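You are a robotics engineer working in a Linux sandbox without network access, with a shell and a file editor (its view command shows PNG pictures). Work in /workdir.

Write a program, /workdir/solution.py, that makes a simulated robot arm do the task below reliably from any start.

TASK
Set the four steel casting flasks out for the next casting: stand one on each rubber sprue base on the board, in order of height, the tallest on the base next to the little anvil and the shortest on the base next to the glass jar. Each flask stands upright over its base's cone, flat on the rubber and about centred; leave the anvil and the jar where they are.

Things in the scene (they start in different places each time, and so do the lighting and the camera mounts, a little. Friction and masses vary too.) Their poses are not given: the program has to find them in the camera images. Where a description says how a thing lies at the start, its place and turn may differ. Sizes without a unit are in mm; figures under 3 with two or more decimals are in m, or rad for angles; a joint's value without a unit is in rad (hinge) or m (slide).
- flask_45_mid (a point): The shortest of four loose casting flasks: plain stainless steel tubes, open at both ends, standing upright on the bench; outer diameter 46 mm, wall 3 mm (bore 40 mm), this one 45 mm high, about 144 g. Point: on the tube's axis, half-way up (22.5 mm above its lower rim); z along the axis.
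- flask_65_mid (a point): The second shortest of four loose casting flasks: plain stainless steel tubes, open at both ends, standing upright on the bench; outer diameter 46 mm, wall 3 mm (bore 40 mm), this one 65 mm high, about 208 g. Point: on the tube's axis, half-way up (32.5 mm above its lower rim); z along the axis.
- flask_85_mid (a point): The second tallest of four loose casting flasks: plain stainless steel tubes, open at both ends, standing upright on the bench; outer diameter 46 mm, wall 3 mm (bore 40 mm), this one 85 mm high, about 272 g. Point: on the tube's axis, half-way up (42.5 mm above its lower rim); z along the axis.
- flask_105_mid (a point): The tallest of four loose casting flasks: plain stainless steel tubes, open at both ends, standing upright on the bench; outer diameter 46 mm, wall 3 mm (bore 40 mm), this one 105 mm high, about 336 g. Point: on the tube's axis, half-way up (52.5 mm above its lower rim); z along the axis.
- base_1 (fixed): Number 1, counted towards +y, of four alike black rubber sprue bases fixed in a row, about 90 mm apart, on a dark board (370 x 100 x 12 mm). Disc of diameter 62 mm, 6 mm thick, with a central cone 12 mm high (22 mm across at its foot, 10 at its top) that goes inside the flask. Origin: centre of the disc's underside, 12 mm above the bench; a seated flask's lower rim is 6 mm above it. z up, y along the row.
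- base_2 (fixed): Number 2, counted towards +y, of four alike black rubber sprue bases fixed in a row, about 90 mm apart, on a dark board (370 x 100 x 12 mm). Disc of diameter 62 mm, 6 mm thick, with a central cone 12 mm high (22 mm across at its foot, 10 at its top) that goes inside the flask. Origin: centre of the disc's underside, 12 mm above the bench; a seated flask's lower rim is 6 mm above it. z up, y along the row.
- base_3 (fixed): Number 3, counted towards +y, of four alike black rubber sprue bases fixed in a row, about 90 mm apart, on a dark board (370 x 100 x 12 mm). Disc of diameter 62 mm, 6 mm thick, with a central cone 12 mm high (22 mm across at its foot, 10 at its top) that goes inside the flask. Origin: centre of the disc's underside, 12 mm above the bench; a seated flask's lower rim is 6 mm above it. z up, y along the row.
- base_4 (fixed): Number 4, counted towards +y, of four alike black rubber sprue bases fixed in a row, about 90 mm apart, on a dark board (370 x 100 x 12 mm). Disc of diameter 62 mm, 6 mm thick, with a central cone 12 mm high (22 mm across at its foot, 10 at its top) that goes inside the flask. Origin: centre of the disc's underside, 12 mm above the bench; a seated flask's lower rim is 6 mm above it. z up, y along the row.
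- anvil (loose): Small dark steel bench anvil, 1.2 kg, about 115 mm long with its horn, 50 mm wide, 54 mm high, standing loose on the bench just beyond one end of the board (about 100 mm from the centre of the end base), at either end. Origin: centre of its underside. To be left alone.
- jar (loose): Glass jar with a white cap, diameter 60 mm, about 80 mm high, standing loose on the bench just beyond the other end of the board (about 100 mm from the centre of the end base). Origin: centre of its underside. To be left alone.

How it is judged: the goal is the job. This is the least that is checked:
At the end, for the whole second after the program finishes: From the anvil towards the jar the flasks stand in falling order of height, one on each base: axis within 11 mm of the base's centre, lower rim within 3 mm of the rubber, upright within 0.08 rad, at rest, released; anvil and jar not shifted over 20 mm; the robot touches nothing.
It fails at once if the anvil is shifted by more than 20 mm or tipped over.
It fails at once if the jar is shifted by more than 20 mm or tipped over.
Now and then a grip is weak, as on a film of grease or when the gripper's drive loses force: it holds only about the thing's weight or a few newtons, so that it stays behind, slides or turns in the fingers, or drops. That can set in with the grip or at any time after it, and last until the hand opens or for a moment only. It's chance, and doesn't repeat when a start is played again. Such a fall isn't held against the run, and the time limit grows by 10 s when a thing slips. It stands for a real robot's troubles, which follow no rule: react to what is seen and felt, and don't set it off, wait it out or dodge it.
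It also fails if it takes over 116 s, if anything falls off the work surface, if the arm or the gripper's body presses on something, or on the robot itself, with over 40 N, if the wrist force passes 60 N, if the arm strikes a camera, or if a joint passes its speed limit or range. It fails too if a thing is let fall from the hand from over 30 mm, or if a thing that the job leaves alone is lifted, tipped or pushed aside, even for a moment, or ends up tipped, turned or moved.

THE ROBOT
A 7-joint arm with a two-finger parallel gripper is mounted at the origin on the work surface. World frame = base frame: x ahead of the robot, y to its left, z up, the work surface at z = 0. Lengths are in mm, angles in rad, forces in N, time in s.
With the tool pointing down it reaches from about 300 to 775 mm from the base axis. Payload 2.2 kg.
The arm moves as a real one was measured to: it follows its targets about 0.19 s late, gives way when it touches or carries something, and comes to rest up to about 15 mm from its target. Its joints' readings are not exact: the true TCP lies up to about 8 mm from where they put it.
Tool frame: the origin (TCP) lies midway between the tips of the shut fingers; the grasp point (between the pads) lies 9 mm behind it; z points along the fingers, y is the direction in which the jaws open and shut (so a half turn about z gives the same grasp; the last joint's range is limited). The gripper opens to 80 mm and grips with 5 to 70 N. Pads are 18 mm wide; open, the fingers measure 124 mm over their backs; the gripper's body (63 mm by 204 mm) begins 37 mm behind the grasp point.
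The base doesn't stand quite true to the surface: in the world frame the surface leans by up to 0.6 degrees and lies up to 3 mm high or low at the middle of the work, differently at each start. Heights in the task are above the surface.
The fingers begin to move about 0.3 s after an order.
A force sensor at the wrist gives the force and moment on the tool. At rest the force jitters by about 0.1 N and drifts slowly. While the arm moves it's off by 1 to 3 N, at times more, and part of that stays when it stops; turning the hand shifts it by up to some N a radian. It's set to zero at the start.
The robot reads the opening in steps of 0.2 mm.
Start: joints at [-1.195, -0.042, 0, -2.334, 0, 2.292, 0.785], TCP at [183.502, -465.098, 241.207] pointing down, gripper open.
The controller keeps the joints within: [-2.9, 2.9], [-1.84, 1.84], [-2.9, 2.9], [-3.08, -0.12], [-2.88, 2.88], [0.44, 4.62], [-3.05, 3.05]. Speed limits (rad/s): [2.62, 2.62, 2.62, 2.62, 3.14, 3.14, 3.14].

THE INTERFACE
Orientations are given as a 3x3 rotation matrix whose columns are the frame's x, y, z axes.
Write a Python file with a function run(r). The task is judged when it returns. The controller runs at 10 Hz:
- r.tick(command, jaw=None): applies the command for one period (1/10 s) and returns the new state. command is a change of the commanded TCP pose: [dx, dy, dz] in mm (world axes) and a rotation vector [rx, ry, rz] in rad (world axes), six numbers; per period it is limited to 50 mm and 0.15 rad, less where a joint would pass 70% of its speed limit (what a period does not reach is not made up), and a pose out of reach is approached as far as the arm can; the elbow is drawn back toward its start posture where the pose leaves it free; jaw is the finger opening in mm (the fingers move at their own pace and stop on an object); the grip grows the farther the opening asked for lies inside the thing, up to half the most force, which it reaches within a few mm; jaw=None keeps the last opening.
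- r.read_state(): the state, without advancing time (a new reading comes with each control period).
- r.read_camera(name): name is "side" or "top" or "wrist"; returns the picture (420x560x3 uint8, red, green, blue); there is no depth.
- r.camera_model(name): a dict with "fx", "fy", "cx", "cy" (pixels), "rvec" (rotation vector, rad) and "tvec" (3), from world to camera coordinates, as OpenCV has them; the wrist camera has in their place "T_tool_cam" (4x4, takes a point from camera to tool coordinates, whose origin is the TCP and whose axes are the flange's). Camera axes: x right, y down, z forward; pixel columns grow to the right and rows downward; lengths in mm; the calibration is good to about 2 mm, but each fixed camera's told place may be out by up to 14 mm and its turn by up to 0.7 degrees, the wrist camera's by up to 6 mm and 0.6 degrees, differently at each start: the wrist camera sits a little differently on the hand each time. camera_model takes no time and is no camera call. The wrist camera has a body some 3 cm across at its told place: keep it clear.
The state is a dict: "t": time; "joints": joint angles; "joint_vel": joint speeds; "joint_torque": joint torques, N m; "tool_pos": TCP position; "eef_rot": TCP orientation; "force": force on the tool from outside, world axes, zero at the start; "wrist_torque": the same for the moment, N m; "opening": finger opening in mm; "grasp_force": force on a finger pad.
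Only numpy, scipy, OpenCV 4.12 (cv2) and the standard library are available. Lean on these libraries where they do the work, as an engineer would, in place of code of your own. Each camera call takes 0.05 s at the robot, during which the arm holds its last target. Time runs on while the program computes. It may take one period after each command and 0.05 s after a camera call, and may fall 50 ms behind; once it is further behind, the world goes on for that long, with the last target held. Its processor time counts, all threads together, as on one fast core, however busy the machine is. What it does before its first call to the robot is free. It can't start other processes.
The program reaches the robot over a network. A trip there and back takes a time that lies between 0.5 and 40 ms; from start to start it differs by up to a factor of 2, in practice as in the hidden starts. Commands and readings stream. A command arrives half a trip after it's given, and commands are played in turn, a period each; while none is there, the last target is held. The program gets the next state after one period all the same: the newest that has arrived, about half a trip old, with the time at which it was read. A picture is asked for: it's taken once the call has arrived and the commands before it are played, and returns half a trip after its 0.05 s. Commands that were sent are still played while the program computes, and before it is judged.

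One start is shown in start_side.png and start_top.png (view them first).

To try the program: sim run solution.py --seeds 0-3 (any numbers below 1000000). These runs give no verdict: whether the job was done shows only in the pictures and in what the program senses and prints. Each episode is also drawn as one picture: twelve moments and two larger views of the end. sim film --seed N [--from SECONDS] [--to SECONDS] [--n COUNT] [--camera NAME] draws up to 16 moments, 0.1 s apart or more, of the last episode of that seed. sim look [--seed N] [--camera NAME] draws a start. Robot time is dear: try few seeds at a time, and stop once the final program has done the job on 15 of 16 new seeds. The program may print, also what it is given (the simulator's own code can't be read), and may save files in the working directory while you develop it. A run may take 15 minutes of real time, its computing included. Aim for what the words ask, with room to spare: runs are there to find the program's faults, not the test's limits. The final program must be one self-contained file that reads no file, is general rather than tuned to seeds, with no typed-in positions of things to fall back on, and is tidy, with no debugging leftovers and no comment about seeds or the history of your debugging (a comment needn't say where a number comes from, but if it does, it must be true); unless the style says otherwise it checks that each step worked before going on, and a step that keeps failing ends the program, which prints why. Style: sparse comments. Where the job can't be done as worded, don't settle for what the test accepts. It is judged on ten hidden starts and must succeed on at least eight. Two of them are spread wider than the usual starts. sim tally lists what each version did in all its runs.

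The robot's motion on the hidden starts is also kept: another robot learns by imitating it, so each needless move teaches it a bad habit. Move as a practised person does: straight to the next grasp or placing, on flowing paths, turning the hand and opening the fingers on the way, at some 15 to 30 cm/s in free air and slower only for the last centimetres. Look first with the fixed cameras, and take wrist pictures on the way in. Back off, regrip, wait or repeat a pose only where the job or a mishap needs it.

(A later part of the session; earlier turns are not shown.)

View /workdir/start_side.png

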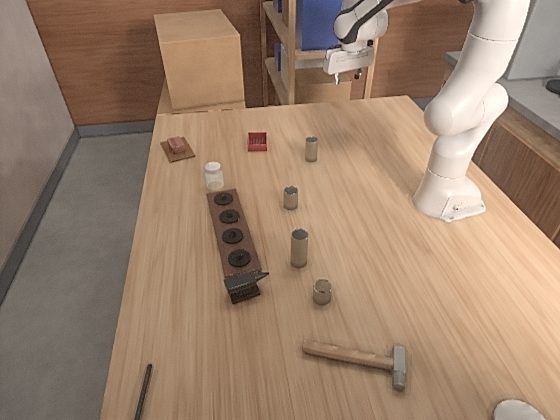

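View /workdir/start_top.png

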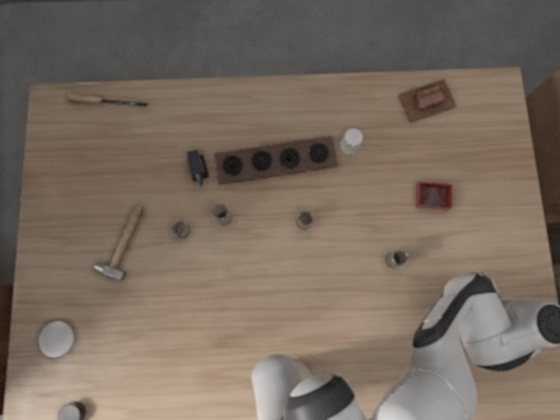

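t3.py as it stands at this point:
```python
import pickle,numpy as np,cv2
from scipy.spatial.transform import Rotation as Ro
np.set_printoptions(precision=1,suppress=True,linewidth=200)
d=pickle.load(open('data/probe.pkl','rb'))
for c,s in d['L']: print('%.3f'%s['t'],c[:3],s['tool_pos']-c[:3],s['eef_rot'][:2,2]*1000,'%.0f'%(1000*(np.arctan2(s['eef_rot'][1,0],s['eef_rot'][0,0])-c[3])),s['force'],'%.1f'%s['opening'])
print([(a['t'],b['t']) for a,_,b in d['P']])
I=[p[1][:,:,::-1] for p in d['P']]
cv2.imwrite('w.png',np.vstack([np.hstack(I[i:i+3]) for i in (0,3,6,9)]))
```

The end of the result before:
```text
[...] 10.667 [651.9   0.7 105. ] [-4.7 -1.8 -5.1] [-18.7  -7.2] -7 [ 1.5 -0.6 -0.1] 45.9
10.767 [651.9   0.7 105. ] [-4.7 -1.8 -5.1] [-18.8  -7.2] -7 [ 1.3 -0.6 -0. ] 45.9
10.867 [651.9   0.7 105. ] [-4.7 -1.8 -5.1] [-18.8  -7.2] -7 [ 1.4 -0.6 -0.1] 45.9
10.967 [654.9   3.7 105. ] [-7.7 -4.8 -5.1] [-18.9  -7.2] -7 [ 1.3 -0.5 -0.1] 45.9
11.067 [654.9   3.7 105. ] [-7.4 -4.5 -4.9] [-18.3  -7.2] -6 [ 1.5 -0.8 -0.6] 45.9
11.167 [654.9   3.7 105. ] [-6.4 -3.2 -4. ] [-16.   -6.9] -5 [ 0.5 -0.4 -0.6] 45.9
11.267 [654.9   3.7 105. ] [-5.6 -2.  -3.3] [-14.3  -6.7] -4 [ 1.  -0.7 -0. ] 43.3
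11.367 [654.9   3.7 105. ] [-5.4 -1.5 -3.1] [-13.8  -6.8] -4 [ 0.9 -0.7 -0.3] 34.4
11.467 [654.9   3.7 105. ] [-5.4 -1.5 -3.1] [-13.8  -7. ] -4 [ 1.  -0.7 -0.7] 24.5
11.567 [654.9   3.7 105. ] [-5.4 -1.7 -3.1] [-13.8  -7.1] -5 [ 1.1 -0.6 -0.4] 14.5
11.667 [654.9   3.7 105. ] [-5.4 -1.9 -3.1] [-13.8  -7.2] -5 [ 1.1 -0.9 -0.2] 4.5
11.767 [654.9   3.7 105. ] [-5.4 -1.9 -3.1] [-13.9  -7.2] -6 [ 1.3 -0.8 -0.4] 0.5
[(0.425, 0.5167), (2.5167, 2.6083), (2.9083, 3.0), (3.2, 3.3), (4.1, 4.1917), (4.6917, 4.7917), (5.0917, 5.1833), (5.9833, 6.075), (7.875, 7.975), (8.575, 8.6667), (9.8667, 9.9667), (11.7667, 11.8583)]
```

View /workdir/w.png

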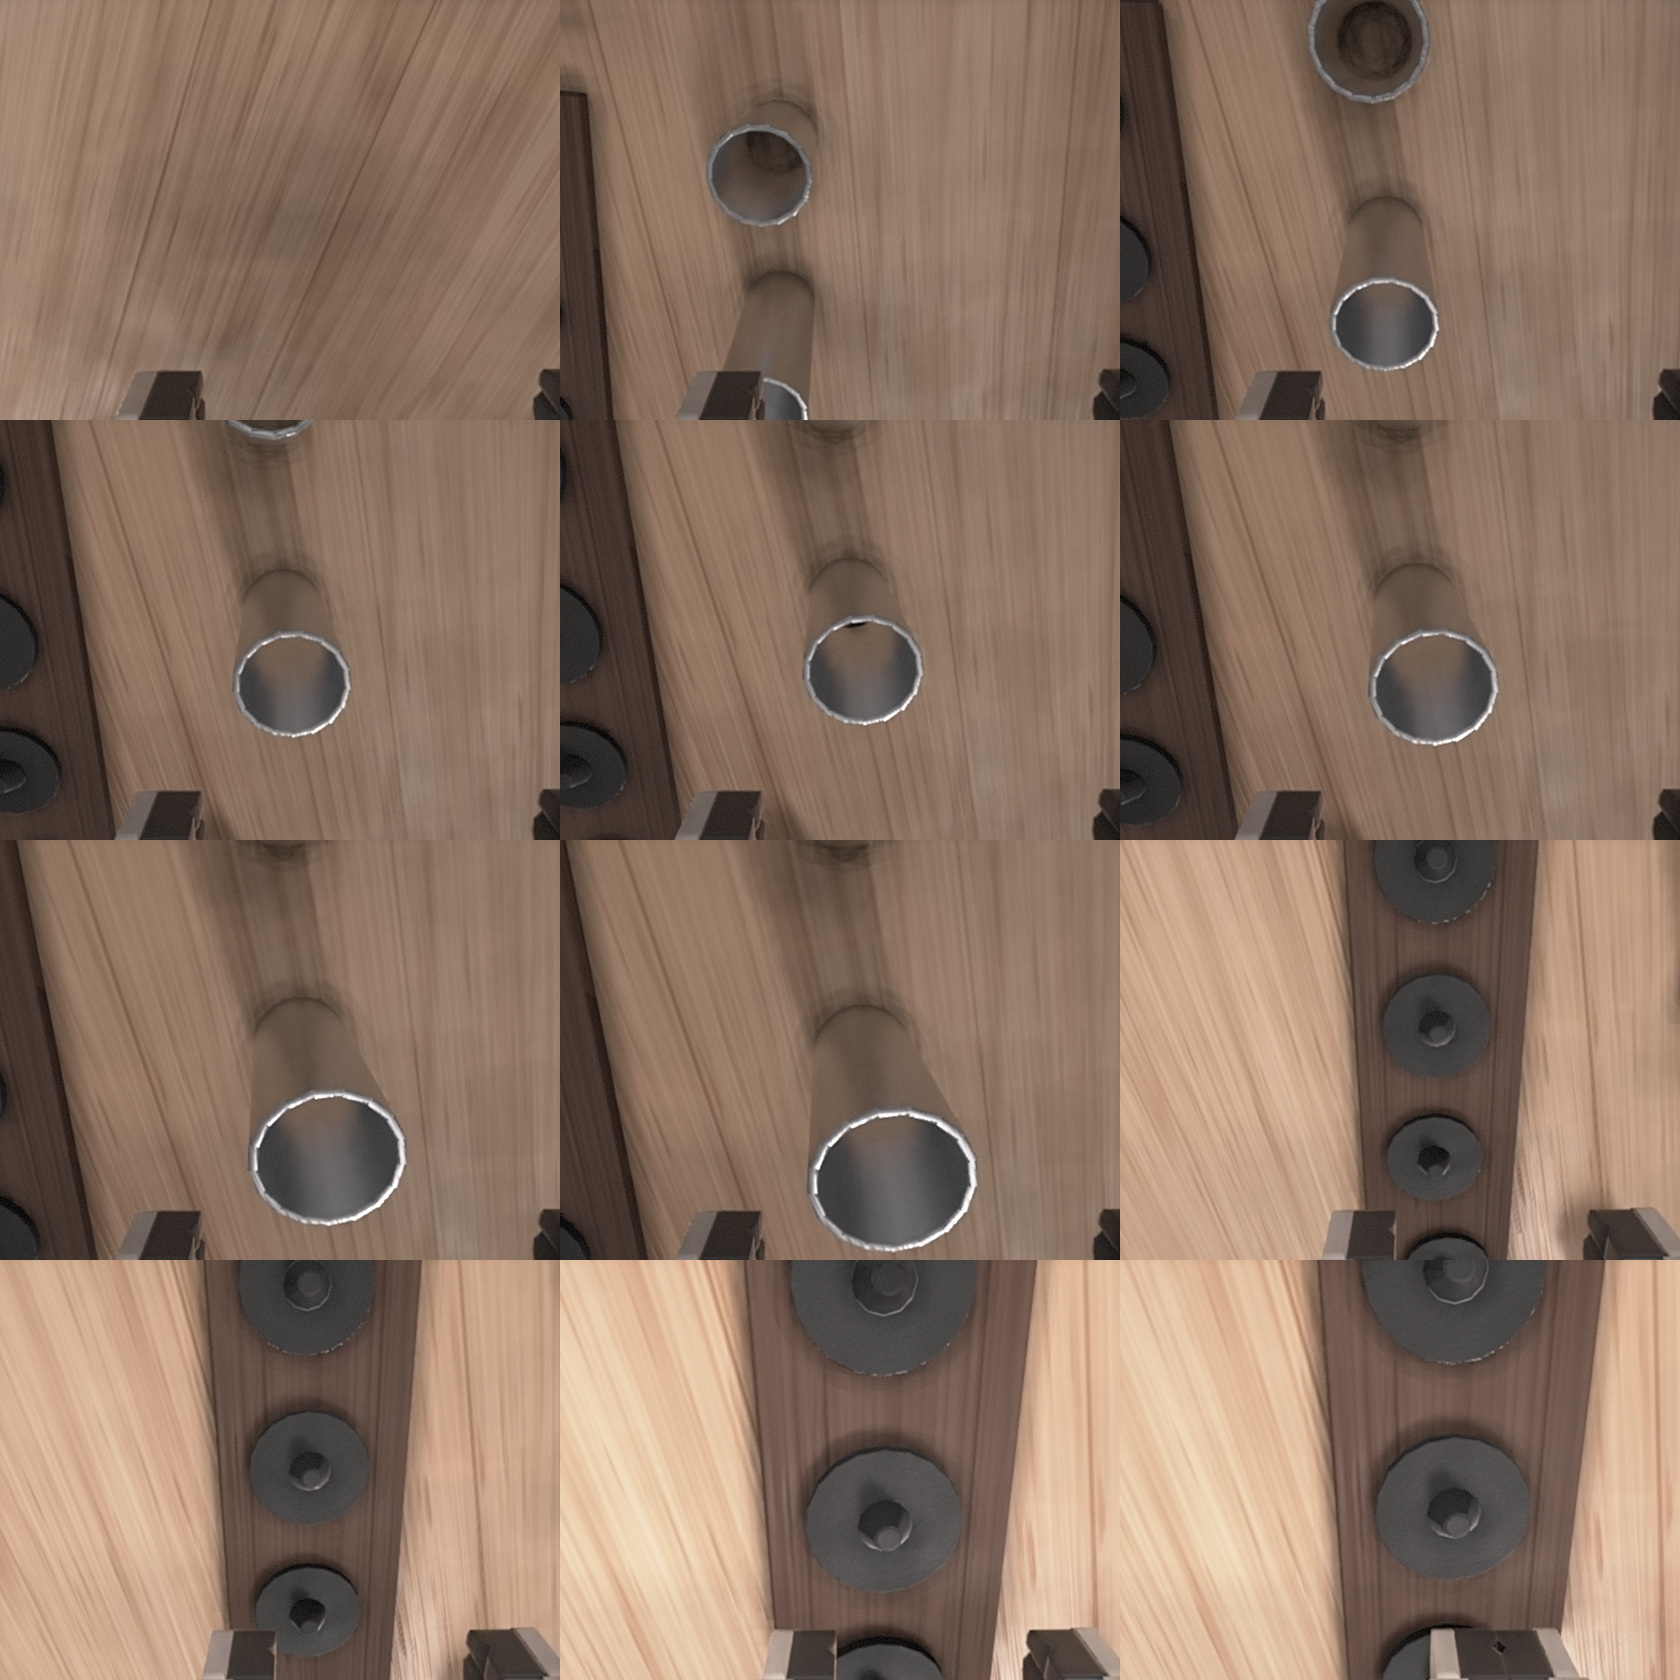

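```bash
cd /workdir; mkdir -p wl; for s in $(seq 0 47); do f=$(sim look --seed $s --camera wrist | awk '{print $2}'); mv $f wl/$s.png; done
cat > t4.py <<'E'
import cv2,numpy as np
I=[cv2.imread(f'wl/{s}.png') for s in range(24)]
I=[cv2.resize(np.hstack([i[330:,110:240],i[330:,480:]]),None,fx=2,fy=2) for i in I]
cv2.imwrite('z.png',np.vstack([np.hstack(I[i:i+4]) for i in range(0,24,4)]))
E
python3 t4.py
```

View /workdir/z.png

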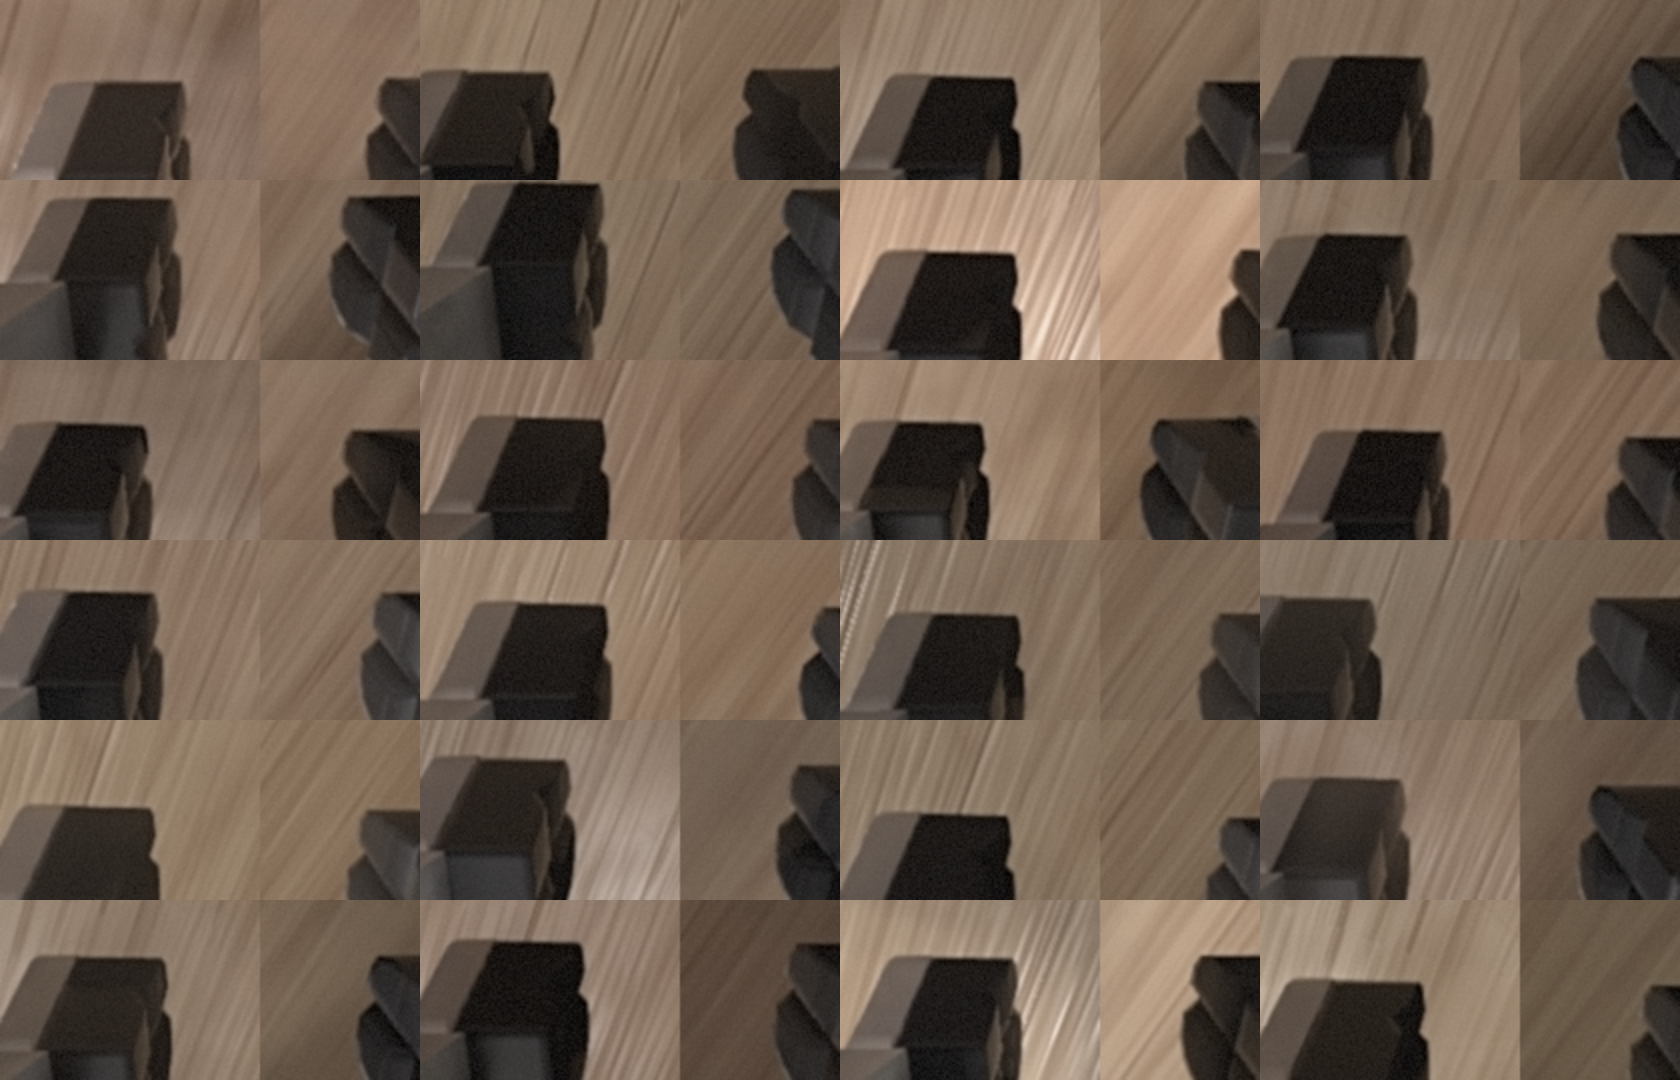

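```bash
cd /workdir; cat > p2.py <<'E'


def calibrate_mount(image, model, opening):
    """The wrist camera's pose on the hand, corrected by where it sees the corners of the pads."""
    mount = np.array(model["T_tool_cam"], float)
    view = View(image, model, mount[:3, :3], mount[:3, 3])
    corners, seen = [], []
    for side in (-1, 1):
        corner = np.array([PAD_CORNER[0], side * (opening / 2 + PAD_CORNER[1]), PAD_CORNER[2]])
        pixels = view.project(corner) + shifts_xy(42, 1)[:, :2]
        run_ = np.arange(2.0, 12.0, 2.0)[:, None]
        steps = []
        for along, outward in (([side, 0], [0, -1.5]), ([0, 1], [-1.5 * side, 0])):
            edge = pixels[:, None] + run_ * along
            steps.append((view.sample(edge + outward) - view.sample(edge - outward))[..., 0].mean(1))
        score = np.sqrt(np.prod(np.maximum(steps, 0), 0))
        if score.max() > 0.15:
            corners.append(corner)
            seen.append(pixels[score.argmax()])
    if not corners:
        raise Failure("the wrist camera does not see the fingers")
    DBG['seen']=seen  #DBG

    def residual(shift):
        view.pos = mount[:3, 3] + shift
        return np.append(view.project(np.array(corners)) - seen, shift / 4)

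    mount[:3, 3] += least_squares(residual, np.zeros(3)).x
    return mount


def search(score, view, guess, reach, rise):
    """Coarse-to-fine search for the best centre, sideways and along the line of sight."""
    best = guess
    for half, step, depth in ((reach, 1.5, span(rise, max(rise / 2, 1))), (2, 0.5, span(min(rise, 8), 2)),
                              (0.5, 0.25, span(min(rise, 1.5), 0.5))):
        sight = (best - view.pos) / (best - view.pos)[2]
        centres = (best + shifts_xy(half, step) + depth[:, None, None] * sight).reshape(-1, 3)
        scores = score(view, centres, 12 if step > 1 else 48)
        best = centres[scores.argmax()]
    return best, scores.max()


def rim_scores(view, centres, count):
    """How well each centre is ringed by a thin pale grey rim."""
    pixels = [view.project(centres[:, None] + radius * around(count)) for radius in (18.5, 21.5, 24.5)]
    bore, rim, outside = [view.sample(p) @ np.float32([-1, 0, 2]) for p in pixels]
    inner, outer = np.tanh((rim - bore) / 0.6), np.tanh((rim - outside) / 0.6)
    ridge = (inner + outer + 2 * np.minimum(inner, outer)) / 4
    seen = view.inside(pixels[2])
    return (ridge * seen).sum(1) / np.maximum(seen.sum(1), 0.6 * count)
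E
sed -i 's/^UP = np/PAD_CORNER = (9.0, 0.0, 0.0)\nUP = np/' p1.py
cat p1.py p2.py > lib.py; cat > t5.py <<'E'
from lib import *
import pickle,time
np.set_printoptions(precision=2,suppress=True,linewidth=160)
d=pickle.load(open('data/probe.pkl','rb'));m=d['m']
D=[]
for s in range(48):
    M=calibrate_mount(cv2.imread(f'wl/{s}.png')[:,:,::-1],m,80.2);D.append(np.append((M-m['T_tool_cam'])[:3,3],DBG['seen']))
D=np.array(D);print(D.mean(0),D.std(0),D.min(0),D.max(0),sep='\n');print(np.sort(np.linalg.norm(D[:,:3]-D[:,:3].mean(0),axis=1)))
M=calibrate_mount(d['P'][0][1],m,80.2);print(M-m['T_tool_cam'])
M2=M.copy();M2[:3,3]-=D.mean(0)[:3]
for M in (M,M2):
 for a,im,b in d['P'][1:8]:
  o=[]
  for s in (a,b):
    t=time.process_time()
    v=View(im,m,s['eef_rot']@M[:3,:3],s['tool_pos']+s['eef_rot']@M[:3,3])
    o+=search(rim_scores,v,xyz(d['F'][0]+d['sh']/2,105.),30,20)
  print(o,time.process_time()-t)
E
OMP_NUM_THREADS=1 python3 t5.py
```

```text
[  3.17   0.24   1.75 190.41 358.36 530.96 360.48]
[ 3.17  2.16  3.31  9.46 12.4  13.15 11.63]
[ -3.54  -3.79  -3.94 165.95 330.8  504.48 331.23]
[ 10.82   5.25   8.51 208.95 377.8  556.48 380.23]
[1.19 1.31 1.76 2.   2.16 2.19 2.47 2.72 2.79 2.88 2.97 3.25 3.32 3.33 3.37 3.44 3.47 3.5  3.53 3.9  3.94 4.04 4.15 4.29 4.3  4.43 4.63 4.92 5.03 5.41 5.55
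 5.65 5.77 5.84 5.95 6.15 6.17 6.35 6.37 6.76 6.96 7.06 7.18 7.56 7.61 7.98 8.52 9.61]
[[ 0.    0.    0.    5.64]
 [ 0.    0.    0.   -2.17]
 [ 0.    0.    0.    2.48]
 [ 0.    0.    0.    0.  ]]
[array([473.81,  25.78,  89.5 ]), np.float64(0.37748800383673775), array([485.79,  33.45, 101.  ]), np.float64(0.35962452491124475)] 0.032413696999999964
[array([475.03,  13.69, 109.5 ]), np.float64(0.8430285453796387), array([482.7 ,  23.81, 108.  ]), np.float64(0.8445416291554769)] 0.030659233999999813
[array([477.65,  15.53, 109.5 ]), np.float64(0.8504978020985922), array([480.69,  20.53, 108.5 ]), np.float64(0.8496766090393066)] 0.03290822700000007
[array([479.27,  17.86, 109.  ]), np.float64(0.8484247525533041), array([479.27,  17.86, 109.  ]), np.float64(0.8482694625854492)] 0.033762094999999936
[array([478.47,  18.48, 112.5 ]), np.float64(0.8721068700154623), array([479.38,  18.3 , 103.5 ]), np.float64(0.8740491072336832)] 0.03377333399999993
[array([478.08,  19.24, 111.5 ]), np.float64(0.9120801289876302), array([478.4 ,  19.25, 106.5 ]), np.float64(0.9135136604309082)] 0.03499642799999991
[array([477.95,  19.47, 109.5 ]), np.float64(0.9208268704621688), array([477.95,  19.22, 109.5 ]), np.float64(0.9202114602793818)] 0.032950374000000116
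[array([471.47,  12.14, 110.5 ]), np.float64(0.33510463105307686), array([486.37,  36.83, 102.5 ]), np.float64(0.3597915172576905)] 0.029285461999999818
[array([475.55,  16.65, 111.5 ]), np.float64(0.8438867727915446), array([483.4 ,  26.89, 110.  ]), np.float64(0.8440308570861816)] 0.02629439999999983
[array([478.46,  18.65, 111.5 ]), np.float64(0.850394090016683), array([481.68,  23.42, 110.5 ]), np.float64(0.8508303960164388)] 0.032201196000000154
[array([479.98,  20.91, 111.  ]), np.float64(0.8475033442179362), array([479.98,  20.91, 111.  ]), np.float64(0.8480958143870035)] 0.03265658699999996
[array([479.24,  21.2 , 114.5 ]), np.float64(0.8721189498901367), array([480.12,  21.26, 105.5 ]), np.float64(0.8739194869995117)] 0.03362939499999995
[array([478.93,  22.26, 113.5 ]), np.float64(0.9140377839406332), array([479.15,  22.13, 108.5 ]), np.float64(0.9140384991963705)] 0.02955355400000026
[array([478.97,  22.79, 111.  ]), np.float64(0.9197686236837636), array([478.97,  22.54, 111.  ]), np.float64(0.9197487209154211)] 0.03213506499999985
```

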